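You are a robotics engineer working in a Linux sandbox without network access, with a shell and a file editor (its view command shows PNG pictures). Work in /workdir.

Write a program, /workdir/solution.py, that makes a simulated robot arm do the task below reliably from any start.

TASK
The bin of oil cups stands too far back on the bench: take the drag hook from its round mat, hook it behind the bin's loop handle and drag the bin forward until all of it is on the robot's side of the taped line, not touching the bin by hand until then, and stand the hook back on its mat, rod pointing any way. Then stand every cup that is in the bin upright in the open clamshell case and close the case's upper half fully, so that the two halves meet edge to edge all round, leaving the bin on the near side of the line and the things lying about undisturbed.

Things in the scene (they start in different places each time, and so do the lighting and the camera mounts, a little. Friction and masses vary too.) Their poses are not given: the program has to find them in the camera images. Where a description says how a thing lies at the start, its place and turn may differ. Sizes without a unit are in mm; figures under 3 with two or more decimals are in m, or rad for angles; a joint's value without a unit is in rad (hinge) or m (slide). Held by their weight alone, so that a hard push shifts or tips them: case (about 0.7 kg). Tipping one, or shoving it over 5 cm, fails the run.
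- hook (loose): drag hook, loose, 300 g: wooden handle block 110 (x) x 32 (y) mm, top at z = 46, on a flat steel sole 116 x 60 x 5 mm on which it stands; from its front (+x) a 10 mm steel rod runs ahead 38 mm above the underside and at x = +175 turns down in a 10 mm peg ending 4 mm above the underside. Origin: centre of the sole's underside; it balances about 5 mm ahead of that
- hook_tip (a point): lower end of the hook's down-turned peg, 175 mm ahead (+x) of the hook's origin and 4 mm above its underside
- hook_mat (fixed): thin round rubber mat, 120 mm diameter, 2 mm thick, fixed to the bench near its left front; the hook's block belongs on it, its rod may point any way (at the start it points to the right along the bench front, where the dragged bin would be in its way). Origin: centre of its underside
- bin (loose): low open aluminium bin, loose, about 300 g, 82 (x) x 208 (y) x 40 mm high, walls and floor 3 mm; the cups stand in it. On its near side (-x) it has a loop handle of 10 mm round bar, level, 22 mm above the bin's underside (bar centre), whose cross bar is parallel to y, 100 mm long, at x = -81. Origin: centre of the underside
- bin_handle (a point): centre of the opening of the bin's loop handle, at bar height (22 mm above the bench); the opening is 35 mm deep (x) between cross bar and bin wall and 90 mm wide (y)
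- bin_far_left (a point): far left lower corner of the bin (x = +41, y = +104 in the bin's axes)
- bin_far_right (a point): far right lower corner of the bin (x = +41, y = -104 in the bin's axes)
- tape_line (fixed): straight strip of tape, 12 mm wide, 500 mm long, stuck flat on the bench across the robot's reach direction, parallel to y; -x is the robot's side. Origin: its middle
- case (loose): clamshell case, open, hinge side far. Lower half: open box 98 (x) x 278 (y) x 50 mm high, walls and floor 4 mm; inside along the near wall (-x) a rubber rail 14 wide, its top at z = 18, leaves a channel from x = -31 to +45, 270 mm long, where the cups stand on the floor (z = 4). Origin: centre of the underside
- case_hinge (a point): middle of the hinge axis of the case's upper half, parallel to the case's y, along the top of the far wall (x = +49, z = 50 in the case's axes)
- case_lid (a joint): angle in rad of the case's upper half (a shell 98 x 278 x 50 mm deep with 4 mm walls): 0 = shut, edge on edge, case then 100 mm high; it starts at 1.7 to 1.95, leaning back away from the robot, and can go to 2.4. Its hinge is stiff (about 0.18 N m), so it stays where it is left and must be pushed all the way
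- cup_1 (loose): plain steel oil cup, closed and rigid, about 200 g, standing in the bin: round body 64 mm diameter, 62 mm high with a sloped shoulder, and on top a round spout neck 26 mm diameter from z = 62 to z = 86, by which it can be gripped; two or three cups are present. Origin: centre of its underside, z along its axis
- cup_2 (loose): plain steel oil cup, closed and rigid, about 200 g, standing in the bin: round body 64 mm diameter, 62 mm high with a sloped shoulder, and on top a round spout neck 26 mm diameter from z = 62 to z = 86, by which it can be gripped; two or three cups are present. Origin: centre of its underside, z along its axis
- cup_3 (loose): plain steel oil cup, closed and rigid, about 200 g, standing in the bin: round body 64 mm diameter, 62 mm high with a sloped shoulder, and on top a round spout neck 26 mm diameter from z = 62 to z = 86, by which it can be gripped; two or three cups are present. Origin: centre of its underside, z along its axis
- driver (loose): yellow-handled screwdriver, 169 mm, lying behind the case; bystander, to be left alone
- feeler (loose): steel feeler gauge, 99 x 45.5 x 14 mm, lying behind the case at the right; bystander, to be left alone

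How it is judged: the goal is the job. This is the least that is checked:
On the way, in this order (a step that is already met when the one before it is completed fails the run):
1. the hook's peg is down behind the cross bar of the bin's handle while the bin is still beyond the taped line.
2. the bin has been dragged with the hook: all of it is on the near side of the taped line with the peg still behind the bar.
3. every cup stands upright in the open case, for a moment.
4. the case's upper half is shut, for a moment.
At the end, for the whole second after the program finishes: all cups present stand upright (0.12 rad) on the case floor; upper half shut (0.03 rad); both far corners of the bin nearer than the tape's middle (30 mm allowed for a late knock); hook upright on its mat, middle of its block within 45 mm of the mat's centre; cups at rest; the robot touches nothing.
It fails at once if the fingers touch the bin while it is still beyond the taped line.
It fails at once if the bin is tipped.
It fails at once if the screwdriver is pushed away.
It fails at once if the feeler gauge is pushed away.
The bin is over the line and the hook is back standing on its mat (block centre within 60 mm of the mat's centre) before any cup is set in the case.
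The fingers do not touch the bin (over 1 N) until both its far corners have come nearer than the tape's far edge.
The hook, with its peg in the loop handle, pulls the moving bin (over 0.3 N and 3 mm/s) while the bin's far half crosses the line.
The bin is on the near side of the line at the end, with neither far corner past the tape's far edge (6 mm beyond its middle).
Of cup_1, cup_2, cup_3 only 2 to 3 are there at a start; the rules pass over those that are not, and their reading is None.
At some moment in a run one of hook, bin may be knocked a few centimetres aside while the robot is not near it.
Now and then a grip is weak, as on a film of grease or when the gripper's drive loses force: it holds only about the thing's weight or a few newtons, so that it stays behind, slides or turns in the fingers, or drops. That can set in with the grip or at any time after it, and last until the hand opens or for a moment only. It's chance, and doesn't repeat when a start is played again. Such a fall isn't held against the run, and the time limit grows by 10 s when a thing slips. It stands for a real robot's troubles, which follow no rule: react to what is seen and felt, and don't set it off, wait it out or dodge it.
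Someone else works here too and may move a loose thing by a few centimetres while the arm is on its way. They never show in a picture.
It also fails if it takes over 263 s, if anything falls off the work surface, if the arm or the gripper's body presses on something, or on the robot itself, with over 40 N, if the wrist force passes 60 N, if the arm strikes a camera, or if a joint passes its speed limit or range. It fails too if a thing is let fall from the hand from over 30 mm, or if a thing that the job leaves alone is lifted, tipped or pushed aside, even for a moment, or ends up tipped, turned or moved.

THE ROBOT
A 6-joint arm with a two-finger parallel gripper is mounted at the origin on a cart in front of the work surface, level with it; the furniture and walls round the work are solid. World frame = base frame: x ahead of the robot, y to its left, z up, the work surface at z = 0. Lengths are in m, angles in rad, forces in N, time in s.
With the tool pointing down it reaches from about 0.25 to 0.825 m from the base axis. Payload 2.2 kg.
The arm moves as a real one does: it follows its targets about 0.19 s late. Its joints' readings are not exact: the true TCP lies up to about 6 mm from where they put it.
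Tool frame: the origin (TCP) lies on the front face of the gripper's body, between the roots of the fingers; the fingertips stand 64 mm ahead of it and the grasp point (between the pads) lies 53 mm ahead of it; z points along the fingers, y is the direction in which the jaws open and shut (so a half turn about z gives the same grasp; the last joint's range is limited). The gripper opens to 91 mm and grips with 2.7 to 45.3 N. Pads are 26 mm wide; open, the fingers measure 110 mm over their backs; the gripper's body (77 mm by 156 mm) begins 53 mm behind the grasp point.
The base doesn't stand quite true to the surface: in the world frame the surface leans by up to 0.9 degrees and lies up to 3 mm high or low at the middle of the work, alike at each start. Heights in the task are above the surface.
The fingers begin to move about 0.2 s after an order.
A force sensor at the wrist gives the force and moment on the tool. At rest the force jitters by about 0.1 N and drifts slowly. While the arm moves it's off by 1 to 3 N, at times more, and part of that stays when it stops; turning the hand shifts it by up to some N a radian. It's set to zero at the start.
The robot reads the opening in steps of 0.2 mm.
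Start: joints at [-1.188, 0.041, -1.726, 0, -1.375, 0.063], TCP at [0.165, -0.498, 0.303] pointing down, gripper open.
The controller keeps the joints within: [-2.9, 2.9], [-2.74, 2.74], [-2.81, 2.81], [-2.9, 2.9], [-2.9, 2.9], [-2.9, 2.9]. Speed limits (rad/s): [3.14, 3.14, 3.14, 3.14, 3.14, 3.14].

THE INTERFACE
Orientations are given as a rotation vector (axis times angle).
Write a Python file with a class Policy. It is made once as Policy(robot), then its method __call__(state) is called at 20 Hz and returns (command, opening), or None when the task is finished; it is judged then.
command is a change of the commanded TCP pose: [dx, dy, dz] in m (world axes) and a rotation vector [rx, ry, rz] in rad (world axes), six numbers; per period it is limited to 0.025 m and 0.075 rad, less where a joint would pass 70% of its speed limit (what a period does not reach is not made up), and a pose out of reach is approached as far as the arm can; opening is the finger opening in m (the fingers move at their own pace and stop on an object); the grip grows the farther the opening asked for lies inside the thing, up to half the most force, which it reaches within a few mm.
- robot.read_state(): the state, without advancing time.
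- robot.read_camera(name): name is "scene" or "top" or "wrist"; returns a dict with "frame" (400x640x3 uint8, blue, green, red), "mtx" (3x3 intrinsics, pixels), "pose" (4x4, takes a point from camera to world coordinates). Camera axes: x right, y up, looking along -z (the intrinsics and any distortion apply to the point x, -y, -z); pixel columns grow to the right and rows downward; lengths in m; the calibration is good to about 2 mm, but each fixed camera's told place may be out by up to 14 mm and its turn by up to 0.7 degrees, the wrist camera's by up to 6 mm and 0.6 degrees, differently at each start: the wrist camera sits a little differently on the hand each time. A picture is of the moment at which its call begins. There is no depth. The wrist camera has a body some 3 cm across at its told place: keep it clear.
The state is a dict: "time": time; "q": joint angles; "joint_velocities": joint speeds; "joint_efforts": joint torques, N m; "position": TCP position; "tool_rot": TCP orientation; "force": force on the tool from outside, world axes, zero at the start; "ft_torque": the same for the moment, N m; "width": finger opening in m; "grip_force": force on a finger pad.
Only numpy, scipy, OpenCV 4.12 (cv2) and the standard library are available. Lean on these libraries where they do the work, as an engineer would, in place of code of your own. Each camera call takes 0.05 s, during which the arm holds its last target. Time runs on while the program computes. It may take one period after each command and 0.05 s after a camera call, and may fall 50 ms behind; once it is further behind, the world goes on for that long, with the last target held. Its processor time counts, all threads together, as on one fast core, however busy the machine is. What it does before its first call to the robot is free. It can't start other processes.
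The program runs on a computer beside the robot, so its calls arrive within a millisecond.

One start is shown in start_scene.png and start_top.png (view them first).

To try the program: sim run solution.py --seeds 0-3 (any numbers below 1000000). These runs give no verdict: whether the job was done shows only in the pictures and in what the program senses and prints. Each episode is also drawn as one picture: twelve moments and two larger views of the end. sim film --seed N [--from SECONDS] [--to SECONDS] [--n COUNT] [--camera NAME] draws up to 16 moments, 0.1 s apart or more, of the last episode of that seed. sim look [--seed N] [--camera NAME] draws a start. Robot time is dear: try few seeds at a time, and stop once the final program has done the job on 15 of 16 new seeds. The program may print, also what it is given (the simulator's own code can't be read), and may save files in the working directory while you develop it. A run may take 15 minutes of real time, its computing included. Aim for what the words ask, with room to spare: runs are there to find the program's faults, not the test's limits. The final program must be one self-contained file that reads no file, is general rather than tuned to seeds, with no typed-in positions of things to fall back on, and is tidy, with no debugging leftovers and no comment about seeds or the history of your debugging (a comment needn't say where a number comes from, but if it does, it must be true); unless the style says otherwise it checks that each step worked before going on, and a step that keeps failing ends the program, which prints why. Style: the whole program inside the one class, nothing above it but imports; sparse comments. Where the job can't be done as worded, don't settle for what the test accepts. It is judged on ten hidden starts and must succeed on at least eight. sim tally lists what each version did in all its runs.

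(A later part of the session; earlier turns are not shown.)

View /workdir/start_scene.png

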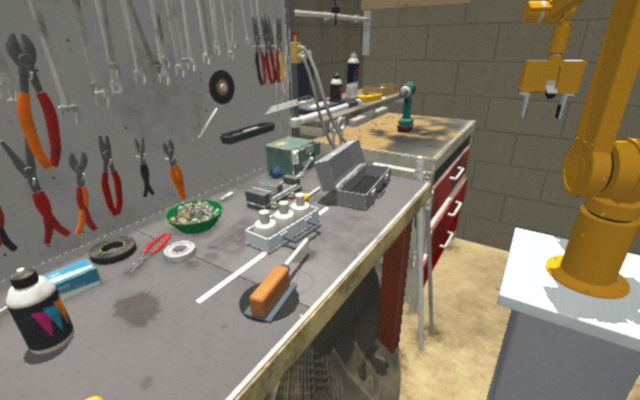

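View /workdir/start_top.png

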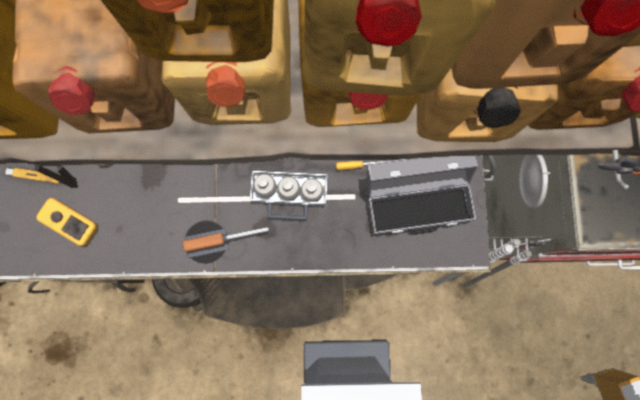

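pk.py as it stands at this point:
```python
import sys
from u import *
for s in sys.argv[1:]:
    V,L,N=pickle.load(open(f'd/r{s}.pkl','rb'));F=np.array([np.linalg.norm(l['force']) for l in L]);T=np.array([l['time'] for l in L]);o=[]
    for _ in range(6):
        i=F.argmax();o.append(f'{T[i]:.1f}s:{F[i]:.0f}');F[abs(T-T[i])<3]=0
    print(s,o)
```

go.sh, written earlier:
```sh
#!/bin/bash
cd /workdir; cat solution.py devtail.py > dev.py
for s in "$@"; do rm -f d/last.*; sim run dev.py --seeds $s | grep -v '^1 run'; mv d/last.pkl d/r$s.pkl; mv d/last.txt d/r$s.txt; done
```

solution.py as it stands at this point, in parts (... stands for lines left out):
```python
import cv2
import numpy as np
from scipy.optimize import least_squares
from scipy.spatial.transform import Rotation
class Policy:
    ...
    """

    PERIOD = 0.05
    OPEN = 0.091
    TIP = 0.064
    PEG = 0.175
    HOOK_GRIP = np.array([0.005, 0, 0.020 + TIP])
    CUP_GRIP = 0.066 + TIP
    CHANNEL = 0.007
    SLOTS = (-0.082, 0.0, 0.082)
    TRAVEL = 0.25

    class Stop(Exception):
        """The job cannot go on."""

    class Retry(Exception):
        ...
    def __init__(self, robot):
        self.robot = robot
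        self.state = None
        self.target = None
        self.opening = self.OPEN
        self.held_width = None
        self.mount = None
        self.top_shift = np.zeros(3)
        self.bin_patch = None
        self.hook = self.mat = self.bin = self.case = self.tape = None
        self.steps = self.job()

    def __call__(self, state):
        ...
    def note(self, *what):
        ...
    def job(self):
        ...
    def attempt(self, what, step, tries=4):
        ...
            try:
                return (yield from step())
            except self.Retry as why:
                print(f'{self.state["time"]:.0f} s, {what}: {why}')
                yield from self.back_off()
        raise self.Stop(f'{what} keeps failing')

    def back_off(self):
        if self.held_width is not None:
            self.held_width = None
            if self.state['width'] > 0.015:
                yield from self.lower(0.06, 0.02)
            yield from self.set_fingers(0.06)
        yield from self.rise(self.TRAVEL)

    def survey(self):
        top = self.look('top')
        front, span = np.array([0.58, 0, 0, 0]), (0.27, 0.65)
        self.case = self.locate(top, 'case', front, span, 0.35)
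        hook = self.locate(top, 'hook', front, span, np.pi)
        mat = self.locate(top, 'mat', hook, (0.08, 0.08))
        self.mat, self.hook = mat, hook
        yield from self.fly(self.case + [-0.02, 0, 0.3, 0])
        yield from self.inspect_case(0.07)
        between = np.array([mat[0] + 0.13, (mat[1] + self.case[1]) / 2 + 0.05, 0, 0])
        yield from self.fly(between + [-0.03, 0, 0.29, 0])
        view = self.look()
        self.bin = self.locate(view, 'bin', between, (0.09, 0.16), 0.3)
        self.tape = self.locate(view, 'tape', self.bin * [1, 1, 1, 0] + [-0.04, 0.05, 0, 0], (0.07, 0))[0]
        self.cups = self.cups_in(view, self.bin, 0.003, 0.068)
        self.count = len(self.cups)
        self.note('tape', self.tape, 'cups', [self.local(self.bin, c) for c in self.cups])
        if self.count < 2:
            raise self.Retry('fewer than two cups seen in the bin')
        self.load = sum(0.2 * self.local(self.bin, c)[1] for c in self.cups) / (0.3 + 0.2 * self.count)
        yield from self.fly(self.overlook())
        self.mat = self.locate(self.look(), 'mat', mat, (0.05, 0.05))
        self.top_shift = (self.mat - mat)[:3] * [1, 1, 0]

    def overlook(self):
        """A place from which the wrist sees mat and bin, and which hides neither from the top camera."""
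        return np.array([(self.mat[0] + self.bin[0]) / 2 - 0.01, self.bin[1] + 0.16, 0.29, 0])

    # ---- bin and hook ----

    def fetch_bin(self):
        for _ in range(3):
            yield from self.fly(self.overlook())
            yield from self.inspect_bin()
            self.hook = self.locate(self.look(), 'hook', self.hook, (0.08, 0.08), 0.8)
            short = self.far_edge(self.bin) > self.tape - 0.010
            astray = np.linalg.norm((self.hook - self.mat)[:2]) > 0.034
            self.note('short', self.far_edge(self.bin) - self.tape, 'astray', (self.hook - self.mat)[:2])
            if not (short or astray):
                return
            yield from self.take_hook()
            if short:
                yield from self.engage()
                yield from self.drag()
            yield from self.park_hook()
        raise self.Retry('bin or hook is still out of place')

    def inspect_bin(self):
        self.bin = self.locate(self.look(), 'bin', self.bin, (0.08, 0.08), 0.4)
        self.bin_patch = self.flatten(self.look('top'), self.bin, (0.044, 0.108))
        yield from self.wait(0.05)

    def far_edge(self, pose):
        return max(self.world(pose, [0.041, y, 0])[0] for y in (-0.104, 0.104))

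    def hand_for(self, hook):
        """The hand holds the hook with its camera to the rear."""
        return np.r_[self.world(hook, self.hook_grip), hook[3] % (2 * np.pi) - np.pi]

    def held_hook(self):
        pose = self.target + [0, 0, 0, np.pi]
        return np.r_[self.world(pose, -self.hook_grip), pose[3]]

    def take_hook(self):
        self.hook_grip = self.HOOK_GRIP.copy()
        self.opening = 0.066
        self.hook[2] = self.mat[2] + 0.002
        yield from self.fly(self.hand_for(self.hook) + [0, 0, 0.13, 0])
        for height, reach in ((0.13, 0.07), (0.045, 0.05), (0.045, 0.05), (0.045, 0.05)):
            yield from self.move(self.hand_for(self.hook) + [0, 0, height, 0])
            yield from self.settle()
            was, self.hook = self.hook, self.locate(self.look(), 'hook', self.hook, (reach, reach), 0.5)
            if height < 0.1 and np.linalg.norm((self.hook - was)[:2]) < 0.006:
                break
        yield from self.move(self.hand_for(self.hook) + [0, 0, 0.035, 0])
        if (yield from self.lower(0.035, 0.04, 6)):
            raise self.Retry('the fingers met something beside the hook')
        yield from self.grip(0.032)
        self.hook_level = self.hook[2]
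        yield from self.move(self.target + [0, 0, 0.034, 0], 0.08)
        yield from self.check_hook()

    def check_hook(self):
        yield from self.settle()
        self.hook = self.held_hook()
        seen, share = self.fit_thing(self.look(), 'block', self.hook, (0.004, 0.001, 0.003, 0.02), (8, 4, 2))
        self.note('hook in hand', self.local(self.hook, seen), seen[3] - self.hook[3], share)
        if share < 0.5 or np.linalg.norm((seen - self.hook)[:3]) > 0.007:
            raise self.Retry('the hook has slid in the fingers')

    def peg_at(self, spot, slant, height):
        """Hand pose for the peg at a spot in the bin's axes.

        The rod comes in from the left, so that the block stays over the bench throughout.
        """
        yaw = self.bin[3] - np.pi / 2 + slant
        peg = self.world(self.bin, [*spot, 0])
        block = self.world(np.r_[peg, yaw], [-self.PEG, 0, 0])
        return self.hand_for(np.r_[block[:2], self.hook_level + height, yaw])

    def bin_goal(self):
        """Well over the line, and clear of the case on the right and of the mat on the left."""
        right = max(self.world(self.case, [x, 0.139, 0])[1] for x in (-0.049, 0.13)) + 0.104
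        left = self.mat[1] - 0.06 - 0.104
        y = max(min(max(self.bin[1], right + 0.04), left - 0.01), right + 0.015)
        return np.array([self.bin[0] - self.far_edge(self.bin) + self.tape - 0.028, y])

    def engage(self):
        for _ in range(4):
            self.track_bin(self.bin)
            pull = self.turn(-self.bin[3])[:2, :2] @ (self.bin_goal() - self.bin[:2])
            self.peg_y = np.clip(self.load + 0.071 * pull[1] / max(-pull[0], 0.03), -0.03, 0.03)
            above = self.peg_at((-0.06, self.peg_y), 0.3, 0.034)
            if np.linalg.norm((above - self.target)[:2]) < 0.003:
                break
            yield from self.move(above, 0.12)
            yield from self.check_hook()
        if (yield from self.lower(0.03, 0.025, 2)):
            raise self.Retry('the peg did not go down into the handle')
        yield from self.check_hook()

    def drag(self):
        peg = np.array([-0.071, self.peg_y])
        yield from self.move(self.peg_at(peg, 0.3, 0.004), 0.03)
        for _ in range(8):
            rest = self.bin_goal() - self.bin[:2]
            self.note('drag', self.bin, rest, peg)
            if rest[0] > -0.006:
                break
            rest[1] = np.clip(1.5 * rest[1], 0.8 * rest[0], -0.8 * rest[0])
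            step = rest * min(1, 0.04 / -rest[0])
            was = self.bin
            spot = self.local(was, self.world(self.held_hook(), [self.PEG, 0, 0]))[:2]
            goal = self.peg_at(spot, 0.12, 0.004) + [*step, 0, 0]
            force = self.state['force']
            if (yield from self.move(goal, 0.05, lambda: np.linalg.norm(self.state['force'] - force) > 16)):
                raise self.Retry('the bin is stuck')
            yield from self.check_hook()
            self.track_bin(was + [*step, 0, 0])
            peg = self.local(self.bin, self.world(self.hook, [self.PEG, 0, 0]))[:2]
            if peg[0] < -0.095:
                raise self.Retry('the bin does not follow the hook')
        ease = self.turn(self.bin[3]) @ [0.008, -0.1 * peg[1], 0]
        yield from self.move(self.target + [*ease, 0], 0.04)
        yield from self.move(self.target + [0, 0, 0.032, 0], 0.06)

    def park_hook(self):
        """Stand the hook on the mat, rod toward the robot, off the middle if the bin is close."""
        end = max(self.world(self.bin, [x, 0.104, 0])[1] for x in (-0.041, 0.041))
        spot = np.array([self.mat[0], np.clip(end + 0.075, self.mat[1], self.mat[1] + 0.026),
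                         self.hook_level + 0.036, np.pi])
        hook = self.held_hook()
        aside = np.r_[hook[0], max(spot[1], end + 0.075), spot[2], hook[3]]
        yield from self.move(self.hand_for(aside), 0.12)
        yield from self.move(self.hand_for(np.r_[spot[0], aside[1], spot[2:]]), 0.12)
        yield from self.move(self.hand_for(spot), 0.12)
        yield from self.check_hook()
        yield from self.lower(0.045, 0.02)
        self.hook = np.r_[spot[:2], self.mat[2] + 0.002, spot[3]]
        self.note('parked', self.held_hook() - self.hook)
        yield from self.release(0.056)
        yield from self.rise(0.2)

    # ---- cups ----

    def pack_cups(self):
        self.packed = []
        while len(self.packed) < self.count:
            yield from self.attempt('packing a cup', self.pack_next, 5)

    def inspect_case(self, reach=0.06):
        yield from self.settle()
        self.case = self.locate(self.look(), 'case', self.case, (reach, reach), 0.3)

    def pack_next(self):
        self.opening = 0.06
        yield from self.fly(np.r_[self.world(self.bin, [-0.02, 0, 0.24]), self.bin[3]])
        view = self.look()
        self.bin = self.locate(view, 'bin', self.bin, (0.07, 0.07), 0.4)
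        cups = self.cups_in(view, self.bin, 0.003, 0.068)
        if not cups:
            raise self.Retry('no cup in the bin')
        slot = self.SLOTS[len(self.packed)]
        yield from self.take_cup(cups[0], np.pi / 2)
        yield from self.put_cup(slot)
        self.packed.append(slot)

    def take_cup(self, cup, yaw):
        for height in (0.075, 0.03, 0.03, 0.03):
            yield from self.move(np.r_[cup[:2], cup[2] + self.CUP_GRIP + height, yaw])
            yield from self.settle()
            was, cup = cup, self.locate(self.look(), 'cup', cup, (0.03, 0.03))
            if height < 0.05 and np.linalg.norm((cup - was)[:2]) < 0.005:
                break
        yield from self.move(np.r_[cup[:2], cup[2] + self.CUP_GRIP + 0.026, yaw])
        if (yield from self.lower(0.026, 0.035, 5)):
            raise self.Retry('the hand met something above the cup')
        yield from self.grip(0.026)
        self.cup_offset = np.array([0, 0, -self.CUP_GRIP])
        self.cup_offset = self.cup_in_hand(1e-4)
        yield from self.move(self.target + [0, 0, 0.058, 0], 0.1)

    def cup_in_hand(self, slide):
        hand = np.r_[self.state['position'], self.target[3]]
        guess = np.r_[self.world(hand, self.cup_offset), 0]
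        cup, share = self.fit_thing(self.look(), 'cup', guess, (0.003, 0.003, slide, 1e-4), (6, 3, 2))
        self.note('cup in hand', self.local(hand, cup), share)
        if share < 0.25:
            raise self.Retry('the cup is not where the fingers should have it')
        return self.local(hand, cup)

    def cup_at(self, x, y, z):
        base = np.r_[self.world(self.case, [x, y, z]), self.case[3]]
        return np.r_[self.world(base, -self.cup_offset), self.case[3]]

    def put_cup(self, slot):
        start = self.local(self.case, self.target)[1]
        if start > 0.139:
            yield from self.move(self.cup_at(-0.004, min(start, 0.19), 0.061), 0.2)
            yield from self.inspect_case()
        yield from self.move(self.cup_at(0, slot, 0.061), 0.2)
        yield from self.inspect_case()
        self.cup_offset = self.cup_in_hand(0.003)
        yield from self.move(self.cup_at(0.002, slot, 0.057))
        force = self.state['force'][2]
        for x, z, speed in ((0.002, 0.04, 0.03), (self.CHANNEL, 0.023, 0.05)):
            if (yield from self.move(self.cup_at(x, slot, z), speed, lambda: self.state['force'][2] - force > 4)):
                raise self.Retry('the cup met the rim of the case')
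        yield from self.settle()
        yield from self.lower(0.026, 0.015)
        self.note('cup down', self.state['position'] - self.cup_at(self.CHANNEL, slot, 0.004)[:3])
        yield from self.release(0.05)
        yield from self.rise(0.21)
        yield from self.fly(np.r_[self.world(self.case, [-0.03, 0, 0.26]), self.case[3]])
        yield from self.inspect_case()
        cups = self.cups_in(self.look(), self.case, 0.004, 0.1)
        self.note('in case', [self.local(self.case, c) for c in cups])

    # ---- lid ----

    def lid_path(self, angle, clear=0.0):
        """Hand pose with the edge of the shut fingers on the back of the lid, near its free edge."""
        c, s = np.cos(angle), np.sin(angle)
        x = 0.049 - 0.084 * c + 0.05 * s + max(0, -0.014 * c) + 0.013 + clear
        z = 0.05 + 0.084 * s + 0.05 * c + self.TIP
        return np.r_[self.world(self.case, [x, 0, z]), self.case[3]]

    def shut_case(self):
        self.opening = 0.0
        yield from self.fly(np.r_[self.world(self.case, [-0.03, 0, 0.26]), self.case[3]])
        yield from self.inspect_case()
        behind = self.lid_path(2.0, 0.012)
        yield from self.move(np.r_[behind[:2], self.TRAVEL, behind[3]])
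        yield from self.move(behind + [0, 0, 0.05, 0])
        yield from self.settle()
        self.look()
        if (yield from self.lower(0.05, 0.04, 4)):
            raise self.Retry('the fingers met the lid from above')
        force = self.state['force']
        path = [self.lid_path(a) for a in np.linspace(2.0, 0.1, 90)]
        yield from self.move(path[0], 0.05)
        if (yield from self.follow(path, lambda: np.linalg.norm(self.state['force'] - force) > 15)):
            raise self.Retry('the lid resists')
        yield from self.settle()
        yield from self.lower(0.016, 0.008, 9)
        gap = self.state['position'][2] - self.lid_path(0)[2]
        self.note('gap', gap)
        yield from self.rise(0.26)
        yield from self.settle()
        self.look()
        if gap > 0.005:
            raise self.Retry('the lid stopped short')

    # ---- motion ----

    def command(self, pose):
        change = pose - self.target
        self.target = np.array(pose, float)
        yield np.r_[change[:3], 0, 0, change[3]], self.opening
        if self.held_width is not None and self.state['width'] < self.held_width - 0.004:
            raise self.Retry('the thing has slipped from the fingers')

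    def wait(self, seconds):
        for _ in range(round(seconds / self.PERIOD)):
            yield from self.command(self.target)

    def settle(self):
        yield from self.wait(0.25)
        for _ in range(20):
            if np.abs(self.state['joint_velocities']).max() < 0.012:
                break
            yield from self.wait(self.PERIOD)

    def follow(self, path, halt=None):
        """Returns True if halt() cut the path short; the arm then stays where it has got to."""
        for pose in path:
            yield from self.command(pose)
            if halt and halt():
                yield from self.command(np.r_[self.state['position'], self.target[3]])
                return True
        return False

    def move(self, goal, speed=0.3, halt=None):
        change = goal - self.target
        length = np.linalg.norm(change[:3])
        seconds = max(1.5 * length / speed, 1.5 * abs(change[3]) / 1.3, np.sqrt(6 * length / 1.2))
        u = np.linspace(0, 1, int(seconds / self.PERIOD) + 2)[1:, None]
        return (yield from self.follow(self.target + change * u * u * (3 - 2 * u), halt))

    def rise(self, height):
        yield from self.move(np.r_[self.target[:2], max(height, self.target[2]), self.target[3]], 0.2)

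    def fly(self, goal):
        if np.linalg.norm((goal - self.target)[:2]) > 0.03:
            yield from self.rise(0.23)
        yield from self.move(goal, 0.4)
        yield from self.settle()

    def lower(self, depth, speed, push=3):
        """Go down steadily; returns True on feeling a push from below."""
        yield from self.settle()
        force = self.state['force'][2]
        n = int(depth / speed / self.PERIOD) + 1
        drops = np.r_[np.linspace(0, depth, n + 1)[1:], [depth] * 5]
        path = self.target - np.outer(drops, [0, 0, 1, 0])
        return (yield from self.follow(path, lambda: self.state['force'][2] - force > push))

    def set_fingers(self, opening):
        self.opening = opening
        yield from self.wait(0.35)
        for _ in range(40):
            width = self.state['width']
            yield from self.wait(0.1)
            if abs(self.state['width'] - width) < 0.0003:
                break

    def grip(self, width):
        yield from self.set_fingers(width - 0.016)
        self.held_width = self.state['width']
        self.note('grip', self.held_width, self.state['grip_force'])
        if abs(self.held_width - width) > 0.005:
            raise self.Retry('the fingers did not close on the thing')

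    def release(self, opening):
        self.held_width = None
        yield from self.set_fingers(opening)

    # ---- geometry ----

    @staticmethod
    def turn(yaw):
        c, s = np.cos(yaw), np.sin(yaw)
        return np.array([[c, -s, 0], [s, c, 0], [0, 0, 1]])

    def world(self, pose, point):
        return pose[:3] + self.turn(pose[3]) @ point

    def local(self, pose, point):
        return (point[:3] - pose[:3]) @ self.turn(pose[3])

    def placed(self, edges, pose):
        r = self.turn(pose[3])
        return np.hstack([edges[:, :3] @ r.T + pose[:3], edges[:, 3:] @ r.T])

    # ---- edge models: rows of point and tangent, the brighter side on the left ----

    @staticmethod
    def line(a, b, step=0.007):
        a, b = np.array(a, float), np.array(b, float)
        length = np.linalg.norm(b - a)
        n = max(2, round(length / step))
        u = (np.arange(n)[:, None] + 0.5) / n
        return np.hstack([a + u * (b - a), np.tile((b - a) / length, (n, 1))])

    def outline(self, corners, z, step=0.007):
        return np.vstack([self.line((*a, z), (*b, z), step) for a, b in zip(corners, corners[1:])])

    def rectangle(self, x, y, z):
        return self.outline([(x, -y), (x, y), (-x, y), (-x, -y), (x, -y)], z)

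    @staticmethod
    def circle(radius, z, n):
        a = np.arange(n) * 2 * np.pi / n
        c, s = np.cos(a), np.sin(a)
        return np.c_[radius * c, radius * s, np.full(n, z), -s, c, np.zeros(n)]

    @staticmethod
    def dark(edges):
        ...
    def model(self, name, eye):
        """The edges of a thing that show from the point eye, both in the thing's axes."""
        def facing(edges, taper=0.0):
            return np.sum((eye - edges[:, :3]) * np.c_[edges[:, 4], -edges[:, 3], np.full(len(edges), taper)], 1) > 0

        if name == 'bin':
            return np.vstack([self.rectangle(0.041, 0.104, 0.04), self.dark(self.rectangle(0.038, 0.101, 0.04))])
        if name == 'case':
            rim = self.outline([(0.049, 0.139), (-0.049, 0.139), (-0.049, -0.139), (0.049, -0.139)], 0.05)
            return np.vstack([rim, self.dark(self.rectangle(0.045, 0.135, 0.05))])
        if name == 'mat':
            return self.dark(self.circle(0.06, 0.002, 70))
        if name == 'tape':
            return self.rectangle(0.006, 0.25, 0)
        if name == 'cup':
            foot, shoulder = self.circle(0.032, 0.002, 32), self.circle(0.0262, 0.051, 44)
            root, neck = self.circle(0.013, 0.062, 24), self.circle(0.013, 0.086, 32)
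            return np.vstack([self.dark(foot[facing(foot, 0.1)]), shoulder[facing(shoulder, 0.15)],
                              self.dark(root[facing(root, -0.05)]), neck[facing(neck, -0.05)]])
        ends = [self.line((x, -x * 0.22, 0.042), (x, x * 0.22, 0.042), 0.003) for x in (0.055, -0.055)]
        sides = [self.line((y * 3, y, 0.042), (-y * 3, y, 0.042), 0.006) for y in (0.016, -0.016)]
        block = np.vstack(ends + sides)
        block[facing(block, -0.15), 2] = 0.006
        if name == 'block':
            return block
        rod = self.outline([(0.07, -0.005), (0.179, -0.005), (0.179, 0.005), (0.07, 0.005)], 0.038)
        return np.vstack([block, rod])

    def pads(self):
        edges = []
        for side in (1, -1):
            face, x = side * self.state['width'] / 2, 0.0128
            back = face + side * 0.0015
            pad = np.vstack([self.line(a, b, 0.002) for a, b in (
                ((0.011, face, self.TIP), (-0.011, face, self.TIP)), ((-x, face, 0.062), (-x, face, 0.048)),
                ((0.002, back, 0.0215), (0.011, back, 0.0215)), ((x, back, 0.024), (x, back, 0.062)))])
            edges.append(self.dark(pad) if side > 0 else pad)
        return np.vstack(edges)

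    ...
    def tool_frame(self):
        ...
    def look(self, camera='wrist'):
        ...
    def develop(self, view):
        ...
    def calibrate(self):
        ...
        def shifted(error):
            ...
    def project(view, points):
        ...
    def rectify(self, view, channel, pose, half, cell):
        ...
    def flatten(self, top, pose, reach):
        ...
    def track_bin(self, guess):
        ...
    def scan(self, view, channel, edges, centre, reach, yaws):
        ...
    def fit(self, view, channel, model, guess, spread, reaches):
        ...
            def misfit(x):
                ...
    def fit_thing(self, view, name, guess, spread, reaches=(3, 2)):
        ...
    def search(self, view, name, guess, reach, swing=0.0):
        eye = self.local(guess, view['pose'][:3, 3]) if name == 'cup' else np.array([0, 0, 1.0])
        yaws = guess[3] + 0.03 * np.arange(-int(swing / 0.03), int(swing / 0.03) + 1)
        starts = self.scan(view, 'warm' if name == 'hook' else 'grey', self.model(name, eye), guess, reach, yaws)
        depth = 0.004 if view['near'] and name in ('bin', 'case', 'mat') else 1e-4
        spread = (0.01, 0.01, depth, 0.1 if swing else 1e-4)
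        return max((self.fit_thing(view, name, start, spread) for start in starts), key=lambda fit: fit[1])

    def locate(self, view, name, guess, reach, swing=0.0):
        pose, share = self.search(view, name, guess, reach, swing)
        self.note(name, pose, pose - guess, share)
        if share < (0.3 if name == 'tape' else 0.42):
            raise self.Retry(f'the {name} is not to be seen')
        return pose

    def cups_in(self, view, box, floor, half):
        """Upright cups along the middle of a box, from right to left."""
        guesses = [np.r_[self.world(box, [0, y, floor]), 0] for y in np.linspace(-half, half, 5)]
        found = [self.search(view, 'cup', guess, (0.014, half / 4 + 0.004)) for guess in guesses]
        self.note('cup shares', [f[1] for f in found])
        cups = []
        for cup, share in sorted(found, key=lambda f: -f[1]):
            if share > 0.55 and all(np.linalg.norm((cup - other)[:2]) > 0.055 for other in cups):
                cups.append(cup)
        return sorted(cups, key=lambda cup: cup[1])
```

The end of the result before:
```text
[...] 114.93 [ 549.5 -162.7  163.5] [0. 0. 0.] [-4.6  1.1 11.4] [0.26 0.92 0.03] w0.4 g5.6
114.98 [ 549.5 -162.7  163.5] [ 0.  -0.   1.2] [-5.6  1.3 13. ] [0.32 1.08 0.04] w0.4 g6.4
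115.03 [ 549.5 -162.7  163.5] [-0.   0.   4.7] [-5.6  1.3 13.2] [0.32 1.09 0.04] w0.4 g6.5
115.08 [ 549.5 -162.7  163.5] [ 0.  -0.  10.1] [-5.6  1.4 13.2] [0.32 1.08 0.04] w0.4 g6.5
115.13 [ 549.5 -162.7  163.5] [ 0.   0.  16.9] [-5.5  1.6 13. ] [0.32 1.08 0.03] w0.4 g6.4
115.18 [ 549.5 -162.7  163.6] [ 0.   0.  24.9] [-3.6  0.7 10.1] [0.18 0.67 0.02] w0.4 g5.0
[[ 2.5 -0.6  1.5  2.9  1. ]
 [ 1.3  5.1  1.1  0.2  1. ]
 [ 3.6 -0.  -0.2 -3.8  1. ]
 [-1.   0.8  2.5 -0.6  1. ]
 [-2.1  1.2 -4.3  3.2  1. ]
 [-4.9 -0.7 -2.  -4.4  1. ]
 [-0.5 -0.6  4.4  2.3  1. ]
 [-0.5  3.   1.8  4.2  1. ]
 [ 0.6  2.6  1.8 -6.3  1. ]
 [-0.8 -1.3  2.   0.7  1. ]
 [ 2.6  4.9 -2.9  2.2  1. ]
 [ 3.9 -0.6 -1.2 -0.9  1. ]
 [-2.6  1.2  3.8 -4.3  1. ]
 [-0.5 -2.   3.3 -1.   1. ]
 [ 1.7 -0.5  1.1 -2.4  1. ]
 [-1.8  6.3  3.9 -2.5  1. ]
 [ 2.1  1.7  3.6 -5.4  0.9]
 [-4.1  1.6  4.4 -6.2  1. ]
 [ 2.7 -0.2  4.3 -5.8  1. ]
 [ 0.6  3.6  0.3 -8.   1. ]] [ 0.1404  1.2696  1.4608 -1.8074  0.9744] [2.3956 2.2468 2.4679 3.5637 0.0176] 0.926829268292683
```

```bash
cd /workdir; python3 - <<'E'
s=open('solution.py').read()
def rep(a,b):
    global s
    assert s.count(a)==1,a
    s=s.replace(a,b)
a=s.index("    def back_off(self):");b=s.index("    # ---- motion ----")
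s=s[:a]+'''    def back_off(self):
        """Set down whatever is still in the hand, and get clear."""
        if self.held:
            if self.held == 'hook':
                self.hook = self.held_hook()
            self.held = None
            yield from self.settle()
            if self.state['width'] > 0.018:
                yield from self.lower(0.065, 0.02, 2)
            yield from self.set_fingers(0.06)
        yield from self.rise(self.TRAVEL)

    def survey(self):
        top = self.look('top')
        front, span = np.array([0.58, 0, 0, 0]), (0.27, 0.65)
        self.case = self.locate(top, 'case', front, span, 0.35)
        self.hook = self.locate(top, 'hook', front, span, np.pi)
        self.mat = mat = self.locate(top, 'mat', self.hook, (0.08, 0.08))
        yield from self.view_case()
        between = np.array([mat[0] + 0.13, (mat[1] + self.case[1]) / 2 + 0.05, 0, 0])
        yield from self.fly(between + [-0.03, 0, 0.29, 0])
        view = self.look()
        self.bin = self.locate(view, 'bin', between, (0.11, 0.18), 0.4)
        self.cups = self.cups_in_bin(view)
        self.count = len(self.cups)
        if self.count < 2:
            raise self.Retry('fewer than two cups show in the bin')
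        yield from self.fly(self.overlook())
        view = self.look()
        self.mat = self.locate(view, 'mat', mat, (0.05, 0.05))
        self.tape = self.locate(view, 'tape', np.r_[self.bin[0] - 0.03, self.bin[1:3], 0], (0.09, 0.2), 0.02)
        self.top_shift = (self.mat - mat)[:3] * [1, 1, 0]

    def overlook(self):
        """A place from which the wrist sees mat and bin, and which leaves the bin clear to the top camera."""
        return np.array([(self.mat[0] + self.bin[0]) / 2 - 0.01, self.bin[1] + 0.16, 0.29, 0])

    # ---- bin and hook ----

    def fetch_bin(self):
        for _ in range(3):
            self.opening = self.OPEN
            yield from self.fly(self.overlook())
            view = self.look()
            self.bin[[0, 1, 3]] = self.locate(view, 'bin', self.bin, (0.08, 0.08), 0.5)[[0, 1, 3]]
            self.bin_patch = self.flatten(self.look('top'), self.bin, (0.044, 0.108))
            self.hook[2] = self.mat[2] + 0.002
            hook, share = self.search(view, 'hook', self.hook, (0.08, 0.08), 0.8)
            if share > 0.55:
                self.hook = hook
            parked = share > 0.55 and np.linalg.norm((hook - self.mat)[:2]) < 0.03
            short = self.overhang() > -0.012
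            self.note('overhang', self.overhang(), 'hook', (hook - self.mat)[:2], share)
            if parked and not short:
                return
            yield from self.take_hook()
            if short:
                yield from self.engage()
                yield from self.drag()
            yield from self.park_hook()
        raise self.Retry('bin or hook is still out of place')

    def overhang(self):
        """How far the bin reaches beyond the middle of the tape."""
        return max(self.local(self.tape, self.world(self.bin, [0.041, y, 0]))[0] for y in (-0.104, 0.104))

    def hand_for(self, hook):
        """The hand holds the hook with its camera to the rear."""
        return np.r_[self.world(hook, self.HOOK_GRIP), hook[3] % (2 * np.pi) - np.pi]

    def held_hook(self):
        pose = self.target + [0, 0, 0, np.pi]
        return np.r_[self.world(pose, -self.HOOK_GRIP), pose[3]]

    def take_hook(self):
        self.opening = 0.066
        yield from self.fly(self.hand_for(self.hook) + [0, 0, 0.14, 0])
        self.hook = self.locate(self.look(), 'hook', self.hook, (0.08, 0.08), 0.8)
        for _ in range(3):
            yield from self.move(self.hand_for(self.hook) + [0, 0, 0.045, 0])
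            yield from self.settle()
            was, self.hook = self.hook, self.locate(self.look(), 'hook', self.hook, (0.06, 0.06), 0.5)
            if np.linalg.norm((self.hook - was)[:2]) < 0.006:
                break
        yield from self.move(self.hand_for(self.hook) + [0, 0, 0.035, 0])
        if (yield from self.lower(0.035, 0.03, 5)):
            raise self.Retry('the fingers met something beside the hook')
        yield from self.grip('hook', 0.032)
        yield from self.move(self.target + [0, 0, self.HOOK_LIFT, 0], 0.08)
        yield from self.check_hook()

    def check_hook(self):
        yield from self.settle()
        hook = self.held_hook()
        seen, share = self.fit_thing(self.look(), 'block', hook, (0.006, 0.001, 1e-4, 0.02), (8, 4, 2))
        self.note('hook in hand', self.local(hook, seen), seen[3] - hook[3], share)
        if share < 0.4 or np.linalg.norm((seen - hook)[:2]) > 0.008:
            raise self.Retry('the hook has slid in the fingers')

    def peg_at(self, x, y, lift):
        """Hand pose that has the peg at (x, y) in the bin's axes.

        The rod comes in from the left, which keeps the block over the bench.
        """
        peg = np.r_[self.world(self.bin, [x, y, 0]), self.bin[3] - np.pi / 2 + 0.2]
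        block = self.world(peg, [-self.PEG, 0, 0])
        return self.hand_for(np.r_[block[:2], self.mat[2] + 0.002 + lift, peg[3]])

    def next_pull(self):
        """The bin's next step, between case and mat, and the place on the bar that pulls it straight."""
        right = max(self.world(self.case, [x, 0.139, 0])[1] for x in (-0.049, 0.13)) + 0.104
        left = self.mat[1] - 0.06 - 0.104
        aside = max(min(max(self.bin[1], right + 0.035), left - 0.006), right + 0.015) - self.bin[1]
        forward = np.clip(self.overhang() + 0.03, 0.005, 0.035)
        step = np.array([-forward, np.clip(aside, -forward, forward) if abs(aside) > 0.006 else 0, 0])
        pull = step @ self.turn(self.bin[3])
        balance = sum(0.2 * cup[1] for cup in self.cups) / (0.3 + 0.2 * len(self.cups))
        return step, np.clip(balance + 0.071 * pull[1] / np.linalg.norm(pull) - 0.25 * self.bin[3], -0.03, 0.03)

    def engage(self):
        for _ in range(4):
            self.track_bin(self.bin)
            above = self.peg_at(-0.06, self.next_pull()[1], self.HOOK_LIFT)
            if np.linalg.norm((above - self.target)[:2]) < 0.004:
                break
            yield from self.move(above, 0.12)
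            yield from self.check_hook()
        if (yield from self.lower(self.HOOK_LIFT - 0.004, 0.025, 2)):
            raise self.Retry('the peg did not go down into the handle')
        yield from self.check_hook()

    def peg_in_loop(self):
        return self.local(self.bin, self.world(self.held_hook(), [self.PEG, 0, 0]))

    def drag(self):
        force, start = self.state['force'], self.overhang()
        for _ in range(12):
            step, place = self.next_pull()
            x, y, _ = self.peg_in_loop()
            self.note('drag', self.bin, self.overhang(), step, place, x, y)
            if self.overhang() < -0.024:
                break
            if x < -0.096:
                raise self.Retry('the bin does not follow the hook')
            if abs(place - y) > 0.014 and self.overhang() > -0.01:
                yield from self.move(self.peg_at(-0.063, y, 0.004), 0.05)
                yield from self.move(self.peg_at(-0.063, place, 0.004), 0.06)
                x, y = -0.063, place
            if x > -0.068:
                x = -0.072
                yield from self.move(self.peg_at(x, y, 0.004), 0.04)
            goal = self.peg_at(x, y, 0.004) + [*step, 0]
            if (yield from self.move(goal, 0.05, lambda: np.linalg.norm(self.state['force'] - force) > 12)):
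                raise self.Retry('the bin is stuck')
            yield from self.check_hook()
            self.track_bin(self.bin + [*step, 0])
        yield from self.move(self.peg_at(-0.063, np.clip(self.peg_in_loop()[1], -0.03, 0.03), 0.004), 0.04)
        yield from self.move(self.target + [0, 0, self.HOOK_LIFT - 0.004, 0], 0.06)

    def park_hook(self):
        """Stand the hook on the mat, rod toward the robot, off the middle if the bin is close."""
        clear = max(self.world(self.bin, [x, 0.104, 0])[1] for x in (-0.041, 0.041)) + 0.075
        level = self.mat[2] + 0.002
        spot = np.array([self.mat[0], np.clip(clear, self.mat[1], self.mat[1] + 0.022), level + self.HOOK_LIFT, np.pi])
        hook, lane = self.held_hook(), max(spot[1], clear)
        for pose in ([hook[0], lane, spot[2], hook[3]], [spot[0], lane, spot[2], spot[3]], spot):
            yield from self.move(self.hand_for(np.array(pose)), 0.12)
        yield from self.check_hook()
        yield from self.lower(self.HOOK_LIFT + 0.008, 0.02, 2)
        self.hook = self.held_hook()
        self.note('parked', self.hook - spot, self.hook[2] - level)
        yield from self.release(0.056)
        yield from self.rise(0.2)

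    # ---- cups ----

    def view_case(self):
        yield from self.fly(np.r_[self.world(self.case, [-0.025, 0, 0.27]), self.case[3]])
        view = self.look()
        self.case = self.locate(view, 'case', self.case, (0.07, 0.07), 0.3)
        return view

    def pack_cups(self):
        while self.packed < self.count:
            yield from self.attempt('packing a cup', self.pack_next, 5)

    def pack_next(self):
        self.opening = 0.06
        if self.last_held is None:
            cup = yield from self.cup_from_bin()
        else:
            cup = yield from self.find_stray()
        if cup is not None:
            yield from self.take_cup(cup)
            yield from self.put_cup(self.SLOTS[self.packed])
            view = yield from self.view_case()
            if not all(self.seated(view, slot) for slot in self.SLOTS[:self.packed + 1]):
                raise self.Retry('a cup does not stand in its place')
        self.last_held = None
        self.packed += 1

    def cup_from_bin(self):
        yield from self.fly(np.r_[self.world(self.bin, [-0.02, 0, 0.24]), self.bin[3]])
        view = self.look()
        self.bin = self.locate(view, 'bin', self.bin, (0.07, 0.07), 0.5)
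        self.cups = self.cups_in_bin(view)
        if self.overhang() > -0.008:
            yield from self.attempt('bringing the bin forward', self.fetch_bin)
            raise self.Retry('the bin had got back to the line')
        if not self.cups:
            raise self.Retry('no cup shows in the bin')
        self.count = min(3, max(self.count, self.packed + len(self.cups)))
        return np.r_[self.world(self.bin, self.cups.pop(0)), 0]

    def find_stray(self):
        """The cup that was lost or set down badly; None if it stands in its place after all."""
        slot = self.SLOTS[self.packed]
        view = yield from self.view_case()
        if self.seated(view, slot):
            return None
        floor = np.interp(self.last_held[1], (self.case[1], self.bin[1]), (self.case[2], self.bin[2])) + 0.003
        for aside in (0.06, -0.08):
            yield from self.fly(np.r_[self.last_held[:2] + [-0.02, aside], 0.25, 0])
            view = self.look()
            guesses = [np.r_[self.last_held[:2] + [x, y], floor, 0]
                       for x in (-0.04, 0, 0.04) for y in (-0.08, -0.04, 0, 0.04, 0.08)]
            cups = self.distinct([self.search(view, name, guess, (0.022, 0.022))
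                                  for name in ('cup', 'packed cup') for guess in guesses])
            taken = [self.world(self.case, [self.CHANNEL, y, 0]) for y in self.SLOTS[:self.packed]]
            cups = [cup for cup in cups if all(np.linalg.norm((cup[:3] - spot)[:2]) > 0.04 for spot in taken)]
            self.note('stray', cups)
            if cups:
                return cups[0]
        raise self.Retry('the lost cup is not standing anywhere near')

    def seated(self, view, slot):
        guess = np.r_[self.world(self.case, [self.CHANNEL, slot, 0.004]), 0]
        cup, share = self.search(view, 'packed cup', guess, (0.014, 0.016))
        x, y, _ = self.local(self.case, cup)
        self.note('seated', x, y, share)
        return share > 0.55 and abs(x - self.CHANNEL) < 0.008 and abs(y - slot) < 0.012

    def take_cup(self, cup):
        x, y, _ = self.local(self.case, cup)
        by_lid = x > 0.012 and 0.139 < y < 0.23
        yaw = self.case[3] + (np.pi / 2 if by_lid else 0)
        for height in (0.08, 0.03):
            yield from self.move(np.r_[cup[:2], cup[2] + self.CUP_GRIP + height, yaw])
            yield from self.settle()
            view = self.look()
            seen, share = max((self.search(view, name, cup, (0.012, 0.012)) for name in ('cup', 'packed cup')),
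                              key=lambda fit: fit[1])
            self.note('cup', seen, seen - cup, share)
            if share < 0.48:
                raise self.Retry('the cup is no longer where it was')
            cup = seen
        yield from self.move(np.r_[cup[:2], cup[2] + self.CUP_GRIP + 0.026, yaw])
        if (yield from self.lower(0.026, 0.025, 4)):
            raise self.Retry('the hand met something above the cup')
        self.cup_offset = self.local(self.target, cup) * [1, 0, 1]
        yield from self.grip('cup', 0.025)
        if (yield from self.move(self.target + [0, 0, 0.058, 0], 0.1, self.grip_is_weak)):
            raise self.Retry('the grip has gone weak')

    def check_cup_and_case(self):
        yield from self.settle()
        view = self.look()
        case, share = self.search(view, 'case', self.case, (0.06, 0.06), 0.3)
        self.note('case', case, case - self.case, share)
        if share > 0.55:
            self.case[[0, 1, 3]] = case[[0, 1, 3]]
        hand = np.r_[self.state['position'], self.target[3]]
        fits = [self.fit_thing(view, 'held cup', np.r_[self.world(hand, self.cup_offset - [0, 0, slid]), 0],
                               (0.003, 0.001, 0.002, 1e-4), (4, 3, 2)) for slid in (0, 0.006, 0.012)]
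        cup, share = max(fits, key=lambda fit: fit[1] + (0.1 if fit is fits[0] else 0))
        self.note('cup in hand', self.local(hand, cup), [fit[1] for fit in fits])
        if share > 0.55:
            self.cup_offset = self.local(hand, cup)

    def cup_at(self, x, y, z):
        base = np.r_[self.world(self.case, [x, y, z]), self.case[3]]
        return np.r_[self.world(base, -self.cup_offset), self.case[3]]

    def put_cup(self, slot):
        start = self.local(self.case, self.target)[1]
        if start > 0.139:
            yield from self.move(self.cup_at(0.002, min(start, 0.19), self.CARRY), 0.2)
            yield from self.check_cup_and_case()
            yield from self.move(self.cup_at(0.004, min(start, 0.19), self.CARRY))
        for tries_left in (2, 1, 0):
            yield from self.move(self.cup_at(0.005, slot, self.CARRY), 0.2)
            yield from self.check_cup_and_case()
            yield from self.move(self.cup_at(self.CHANNEL, slot, 0.056))
            yield from self.lower(0.06, 0.022, 2.5)
            height = self.state['position'][2] - self.cup_at(self.CHANNEL, slot, 0.004)[2]
            self.note('cup down', height)
            if height < (0.007 if tries_left else 0.02):
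                break
            yield from self.rise(self.cup_at(0, slot, self.CARRY)[2])
        else:
            raise self.Stop('the cup will not go down into the case')
        yield from self.release(0.05)
        yield from self.rise(0.23)

    # ---- lid ----

    def lid_path(self, angle):
        """Hand pose with the edge of the shut fingers on the back of the lid, near its free edge."""
        c, s = np.cos(angle), np.sin(angle)
        x = 0.049 - 0.084 * c + 0.05 * s + max(0, -0.014 * c) + 0.013
        z = 0.05 + 0.084 * s + 0.05 * c + self.TIP
        return np.r_[self.world(self.case, [x, 0, z]), self.case[3]]

    def shut_case(self):
        self.opening = 0.0
        yield from self.fly(np.r_[self.world(self.case, [-0.025, 0, 0.27]), self.case[3]])
        case, share = self.search(self.look(), 'case', self.case, (0.07, 0.07), 0.3)
        if share > 0.6:
            self.case = case
        behind = self.lid_path(2.0) + [0.012, 0, 0, 0]
        yield from self.move(np.r_[behind[:2], self.TRAVEL, behind[3]])
        yield from self.move(behind + [0, 0, 0.05, 0])
        if (yield from self.lower(0.05, 0.03, 4)):
            raise self.Retry('the fingers met the lid from above')
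        force = self.state['force']
        path = [self.lid_path(angle) for angle in np.linspace(2.0, 0.1, 100)]
        yield from self.move(path[0], 0.05)
        if (yield from self.follow(path, lambda: np.linalg.norm(self.state['force'] - force) > 12)):
            raise self.Retry('the lid resists')
        pressed = yield from self.lower(0.018, 0.008, 8)
        gap = self.state['position'][2] - self.lid_path(0)[2]
        self.note('gap', gap, pressed)
        if not pressed or gap > 0.004:
            raise self.Retry('the lid has not come down on the case')
        yield from self.rise(self.TRAVEL)

'''+s[b:]
rep('''        if self.held_width is not None and self.state['width'] < self.held_width - 0.004:
            raise self.Retry('the thing has slipped from the fingers')
''','''        if self.held == 'cup':
            self.last_held = self.state['position']
        if self.held and self.state['width'] < 0.02:
            raise self.Retry(f'the {self.held} has slipped from the fingers')
        if self.held == 'hook' and self.grip_is_weak():
            raise self.Retry('the grip has gone weak')

    def grip_is_weak(self):
        return self.state['grip_force'] < 12
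''')
rep('''            yield from self.wait(self.PERIOD)
''','''            yield from self.wait(self.PERIOD)
        if np.linalg.norm(self.state['position'] - self.target[:3]) > 0.006:
            self.target[:3] = self.state['position']
''')
rep('''    def grip(self, width):
        yield from self.set_fingers(width - 0.016)
        self.held_width = self.state['width']
        self.note('grip', self.held_width, self.state['grip_force'])
        if abs(self.held_width - width) > 0.005:
            raise self.Retry('the fingers did not close on the thing')
''','''    def grip(self, name, width):
        yield from self.set_fingers(0.008)
        self.held = name
        self.note('grip', self.state['width'], self.state['grip_force'])
        if abs(self.state['width'] - width) > 0.005 or self.grip_is_weak():
            raise self.Retry(f'the fingers have no proper hold of the {name}')
''')
rep("        self.held_width = None\n        yield from self.set_fingers(opening)","        self.held = None\n        yield from self.set_fingers(opening)")
rep("        self.held_width = None\n        self.mount","        self.held = self.last_held = self.cup_offset = None\n        self.cups, self.count, self.packed = [], 0, 0\n        self.mount")
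rep("    CUP_GRIP = 0.066 + TIP\n","    HOOK_LIFT = 0.034\n    CUP_GRIP = 0.066 + TIP\n    CARRY = 0.061\n")
rep('''        if name == 'cup':
            foot, shoulder = self.circle(0.032, 0.002, 32), self.circle(0.0262, 0.051, 44)
            root, neck = self.circle(0.013, 0.062, 24), self.circle(0.013, 0.086, 32)
            return np.vstack([self.dark(foot[facing(foot, 0.1)]), shoulder[facing(shoulder, 0.15)],
                              self.dark(root[facing(root, -0.05)]), neck[facing(neck, -0.05)]])
''','''        if name.endswith('cup'):
            foot, shoulder = self.circle(0.032, 0.002, 32), self.circle(0.0262, 0.051, 44)
            root, neck = self.circle(0.013, 0.062, 24), self.circle(0.013, 0.086, 32)
            foot = foot[facing(foot, 0.1)]
            foot = {'cup': self.dark(foot), 'packed cup': foot, 'held cup': foot[:0]}[name]
            return np.vstack([foot, shoulder[facing(shoulder, 0.15)],
                              self.dark(root[facing(root, -0.05)]), neck[facing(neck, -0.05)]])
''')
rep("if name == 'cup' else np.array","if name.endswith('cup') else np.array")
rep('''                ((0.011, face, self.TIP), (-0.011, face, self.TIP)), ((-x, face, 0.062), (-x, face, 0.048)),
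                ((0.002, back, 0.0215), (0.011, back, 0.0215)), ((x, back, 0.024), (x, back, 0.062)))])''','''                ((0.011, face, 0.062), (-0.011, face, 0.062)), ((-x, face, 0.06), (-x, face, 0.046)),
                ((0.002, back, 0.0195), (0.011, back, 0.0195)), ((x, back, 0.022), (x, back, 0.06)))])''')
a=s.index("    def cups_in(self")
s=s[:a]+'''    @staticmethod
    def distinct(fits):
        """The convincing cups among some fits, each once, from right to left."""
        cups = []
        for cup, share in sorted(fits, key=lambda fit: -fit[1]):
            if share > 0.55 and all(np.linalg.norm((cup - other)[:2]) > 0.055 for other in cups):
                cups.append(cup)
        return sorted(cups, key=lambda cup: cup[1])

    def cups_in_bin(self, view):
        """Where the cups stand, in the bin's axes."""
        guesses = [np.r_[self.world(self.bin, [0, y, 0.003]), 0] for y in np.linspace(-0.068, 0.068, 5)]
        fits = [self.search(view, 'cup', guess, (0.01, 0.02)) for guess in guesses]
        self.note('cup shares', np.array([fit[1] for fit in fits]))
        return [self.local(self.bin, cup) for cup in self.distinct(fits)]
'''
rep("        force, start = self.state['force'], self.overhang()\n","        force = self.state['force']\n")
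open('solution.py','w').write(s)
E
./go.sh 7 12 14; cat d/r7.txt; python3 pk.py 7 12 14
```

```text
seed 7: ran (61.25 s, 1.65 s of it while the program computed)
  peaks (forces smoothed over 0.04 s; joint_speed as a share of its limit): {'wrist_N': 21.11, 'joint_speed': 0.41}; upsets: ['hook knocked at 32.8 s']
  printed:
    29 s, bringing the bin forward: the bin does not follow the hook
    37 s, bringing the bin forward: the hook is not to be seen
    43 s, bringing the bin forward: the hook is not to be seen
    48 s, bringing the bin forward: the hook is not to be seen
    54 s, bringing the bin forward: the hook is not to be seen
    60 s, bringing the bin forward: the hook is not to be seen
    Stopped at 60 s: bringing the bin forward keeps failing
seed 7 drawn, picture: /workdir/pics/film_30_7.png
seed 12: ran (51.67 s, 3.07 s of it while the program computed)
  peaks (forces smoothed over 0.04 s; joint_speed as a share of its limit): {'wrist_N': 14.67, 'joint_speed': 0.29}; upsets: ['hook knocked at 14.6 s']
  printed:
    7 s, finding the things: the mat is not to be seen
    17 s, bringing the bin forward: the hook is not to be seen
    23 s, bringing the bin forward: the hook is not to be seen
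    28 s, bringing the bin forward: the hook is not to be seen
    37 s, bringing the bin forward: the fingers met something beside the hook
    43 s, bringing the bin forward: the hook is not to be seen
    49 s, bringing the bin forward: the hook is not to be seen
    Stopped at 50 s: bringing the bin forward keeps failing
seed 12 drawn, picture: /workdir/pics/film_31_12.png
seed 14: ran (128.27 s, 2.02 s of it while the program computed)
  peaks (forces smoothed over 0.04 s; joint_speed as a share of its limit): {'wrist_N': 14.82, 'joint_speed': 0.41}; upsets: ['bin knocked at 49.9 s']
  printed:
    21 s, bringing the bin forward: the hook has slid in the fingers
    34 s, bringing the bin forward: the hook has slid in the fingers
    48 s, bringing the bin forward: the grip has gone weak
seed 14 drawn, picture: /workdir/pics/film_32_14.png
  0.10 v0 mount [-0.0006  0.0029 -0.0003  0.0041] 0.9756
  0.10 v1 case [ 0.5889 -0.105  -0.     -0.0603] [ 0.0089 -0.105  -0.     -0.0603] 0.9360
  0.10 v1 hook [ 0.578   0.3196 -0.     -1.5934] [-0.002   0.3196 -0.     -1.5934] 1.0000
  0.10 v1 mat [ 0.5793  0.3191 -0.     -1.5934] [ 0.0013 -0.0005 -0.      0.    ] 0.7429
  4.16 v2 case [ 0.5869 -0.1009 -0.0008 -0.0534] [-0.002   0.0041 -0.0008  0.0069] 0.8430
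  5.86 v3 bin [ 0.7118  0.2179  0.0024 -0.0345] [ 0.0025  0.0588  0.0024 -0.0345] 0.8780
  5.86 v3 cup shares [0.2097 0.2581 0.9032 0.381  0.9538]
  7.50 v4 mat [ 0.5758  0.3245  0.0031 -1.5934] [-0.0035  0.0054  0.0031  0.    ] 0.8000
  7.50 v4 tape [0.6575 0.2578 0.0024 0.0123] [-0.0243  0.0399  0.      0.0123] 0.9110
  7.90 v5 bin [ 0.7122  0.2186 -0.0003 -0.0341] [ 0.0004  0.0007 -0.0027  0.0004] 0.9268
  7.90 v6 overhang 0.1000 hook [-0.0021  0.0002] 0.9275
 10.35 v7 hook [ 0.5774  0.3236  0.0051 -1.5904] [ 0.0037 -0.0011 -0.     -0.0046] 0.9688
 11.45 v8 hook [ 0.5768  0.3225  0.0043 -1.59  ] [-0.0005 -0.0012 -0.0008  0.0004] 0.8537
 14.15 v8 grip 0.0320 22.6548
 15.10 v9 hook in hand [-0.0019 -0.0002 -0.    ] -0.0032 0.6944
 15.10 v10 track [ 0.7122  0.2186  0.0024 -0.0341] [0. 0. 0. 0.] 0.9316
 16.40 v11 hook in hand [-0.002  -0.0001 -0.    ] -0.0056 0.6944
 16.40 v12 track [ 0.7122  0.2186  0.0024 -0.0341] [0. 0. 0. 0.] 0.9315
 18.45 v13 hook in hand [-0.0025  0.0001 -0.    ] -0.0044 0.6944
 18.45 v13 drag [ 0.7122  0.2186  0.0024 -0.0341] 0.1000 [-0.035 -0.035  0.   ] -0.0247 -0.0600 -0.0247
 20.70 v14 hook in hand [-0.0027  0.0006 -0.    ] 0.0044 0.6944
 20.70 v15 track [0.6729 0.1955 0.0024 0.0259] [-0.0043  0.0119  0.      0.06  ] 0.6107
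 20.70 v15 drag [0.6729 0.1955 0.0024 0.0259] 0.0570 [-0.035 -0.035  0.   ] -0.0300 -0.0694 -0.0323
 22.80 v16 hook in hand [-0.0025  0.0002 -0.    ] 0.0031 0.6944
 22.80 v17 track [ 0.6402  0.1664  0.0024 -0.0541] [ 0.0023  0.0059  0.     -0.08  ] 0.5434
 22.80 v17 drag [ 0.6402  0.1664  0.0024 -0.0541] 0.0294 [-0.035  -0.0068  0.    ] 0.0149 -0.0685 -0.0438
 26.75 v18 hook in hand [-0.002   0.0003 -0.    ] 0.0325 0.7292
 26.75 v19 track [ 0.6092  0.1593  0.0024 -0.0541] [ 0.004  -0.0002  0.      0.    ] 0.6046
 26.75 v19 drag [ 0.6092  0.1593  0.0024 -0.0541] -0.0017 [-0.0283  0.      0.    ] 0.0283 -0.0760 0.0149
 27.95 v20 hook in hand [-0.0018  0.0003 -0.    ] 0.0390 0.6944
 27.95 v21 track [ 0.6002  0.1759  0.0024 -0.0741] [ 0.0193  0.0166  0.     -0.02  ] 0.4616
 27.95 v21 drag [ 0.6002  0.1759  0.0024 -0.0741] -0.0085 [-0.0215 -0.0164  0.    ] -0.0099 -0.0943 -0.0046
 29.05 v22 hook in hand [-0.0015 -0.0004 -0.    ] 0.0367 0.7292
 29.05 v23 track [ 0.6333  0.1326  0.0024 -0.0541] [ 0.0546 -0.027   0.      0.02  ] 0.4246
 29.05 v23 drag [ 0.6333  0.1326  0.0024 -0.0541] 0.0221 [-0.035  0.027  0.   ] 0.0300 -0.1504 0.0212
 34.75 v24 bin [0.5621 0.1547 0.0006 0.1519] [-0.0713  0.0222 -0.0018  0.2061] 0.8649
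 34.75 v25 overhang -0.0417 hook [-0.1126  0.005 ] 0.3913
 37.35 v26 hook [0.4596 0.3449 0.0051 4.6316] [-0.0028  0.0094 -0.     -0.2067] 0.3913
 40.35 v27 bin [0.5621 0.1549 0.0002 0.1511] [ 0.      0.0001 -0.0022 -0.0008] 0.8841
 40.35 v28 overhang -0.0417 hook [-0.1207  0.0452] 0.3788
 43.00 v29 hook [0.456  0.4145 0.0051 4.6803] [-0.0063  0.079  -0.     -0.158 ] 0.2805
 45.85 v30 bin [0.5621 0.1548 0.0001 0.1508] [-0.     -0.0001 -0.0024 -0.0004] 0.8659
 45.85 v31 overhang -0.0418 hook [-0.1199  0.0337] 0.3485
 48.50 v32 hook [0.4559 0.4139 0.0051 4.6803] [-0.0065  0.0784 -0.     -0.1579] 0.2805
 51.35 v33 bin [0.5621 0.1548 0.0001 0.1502] [ 0.      0.     -0.0023 -0.0005] 0.8780
 51.35 v34 overhang -0.0418 hook [-0.1195  0.0217] 0.3906
 54.00 v35 hook [0.4384 0.3965 0.0051 4.8035] [-0.024   0.061   0.     -0.0347] 0.3171
 56.90 v36 bin [0.5621 0.1548 0.0001 0.1505] [-0.      0.     -0.0023  0.0003] 0.8720
 56.90 v37 overhang -0.0418 hook [-0.1183  0.0122] 0.3286
 59.55 v38 hook [0.4388 0.3934 0.0051 4.8002] [-0.0235  0.0579  0.     -0.0381] 0.34157 ['30.3s:22', '26.0s:7', '14.1s:7', '20.2s:6', '17.1s:3', '33.6s:2']
12 ['36.9s:15', '21.9s:2', '44.4s:2', '27.1s:2', '33.4s:2', '13.2s:2']
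14 ['110.4s:15', '124.0s:13', '93.9s:12', '36.2s:8', '21.7s:8', '119.2s:6']
```

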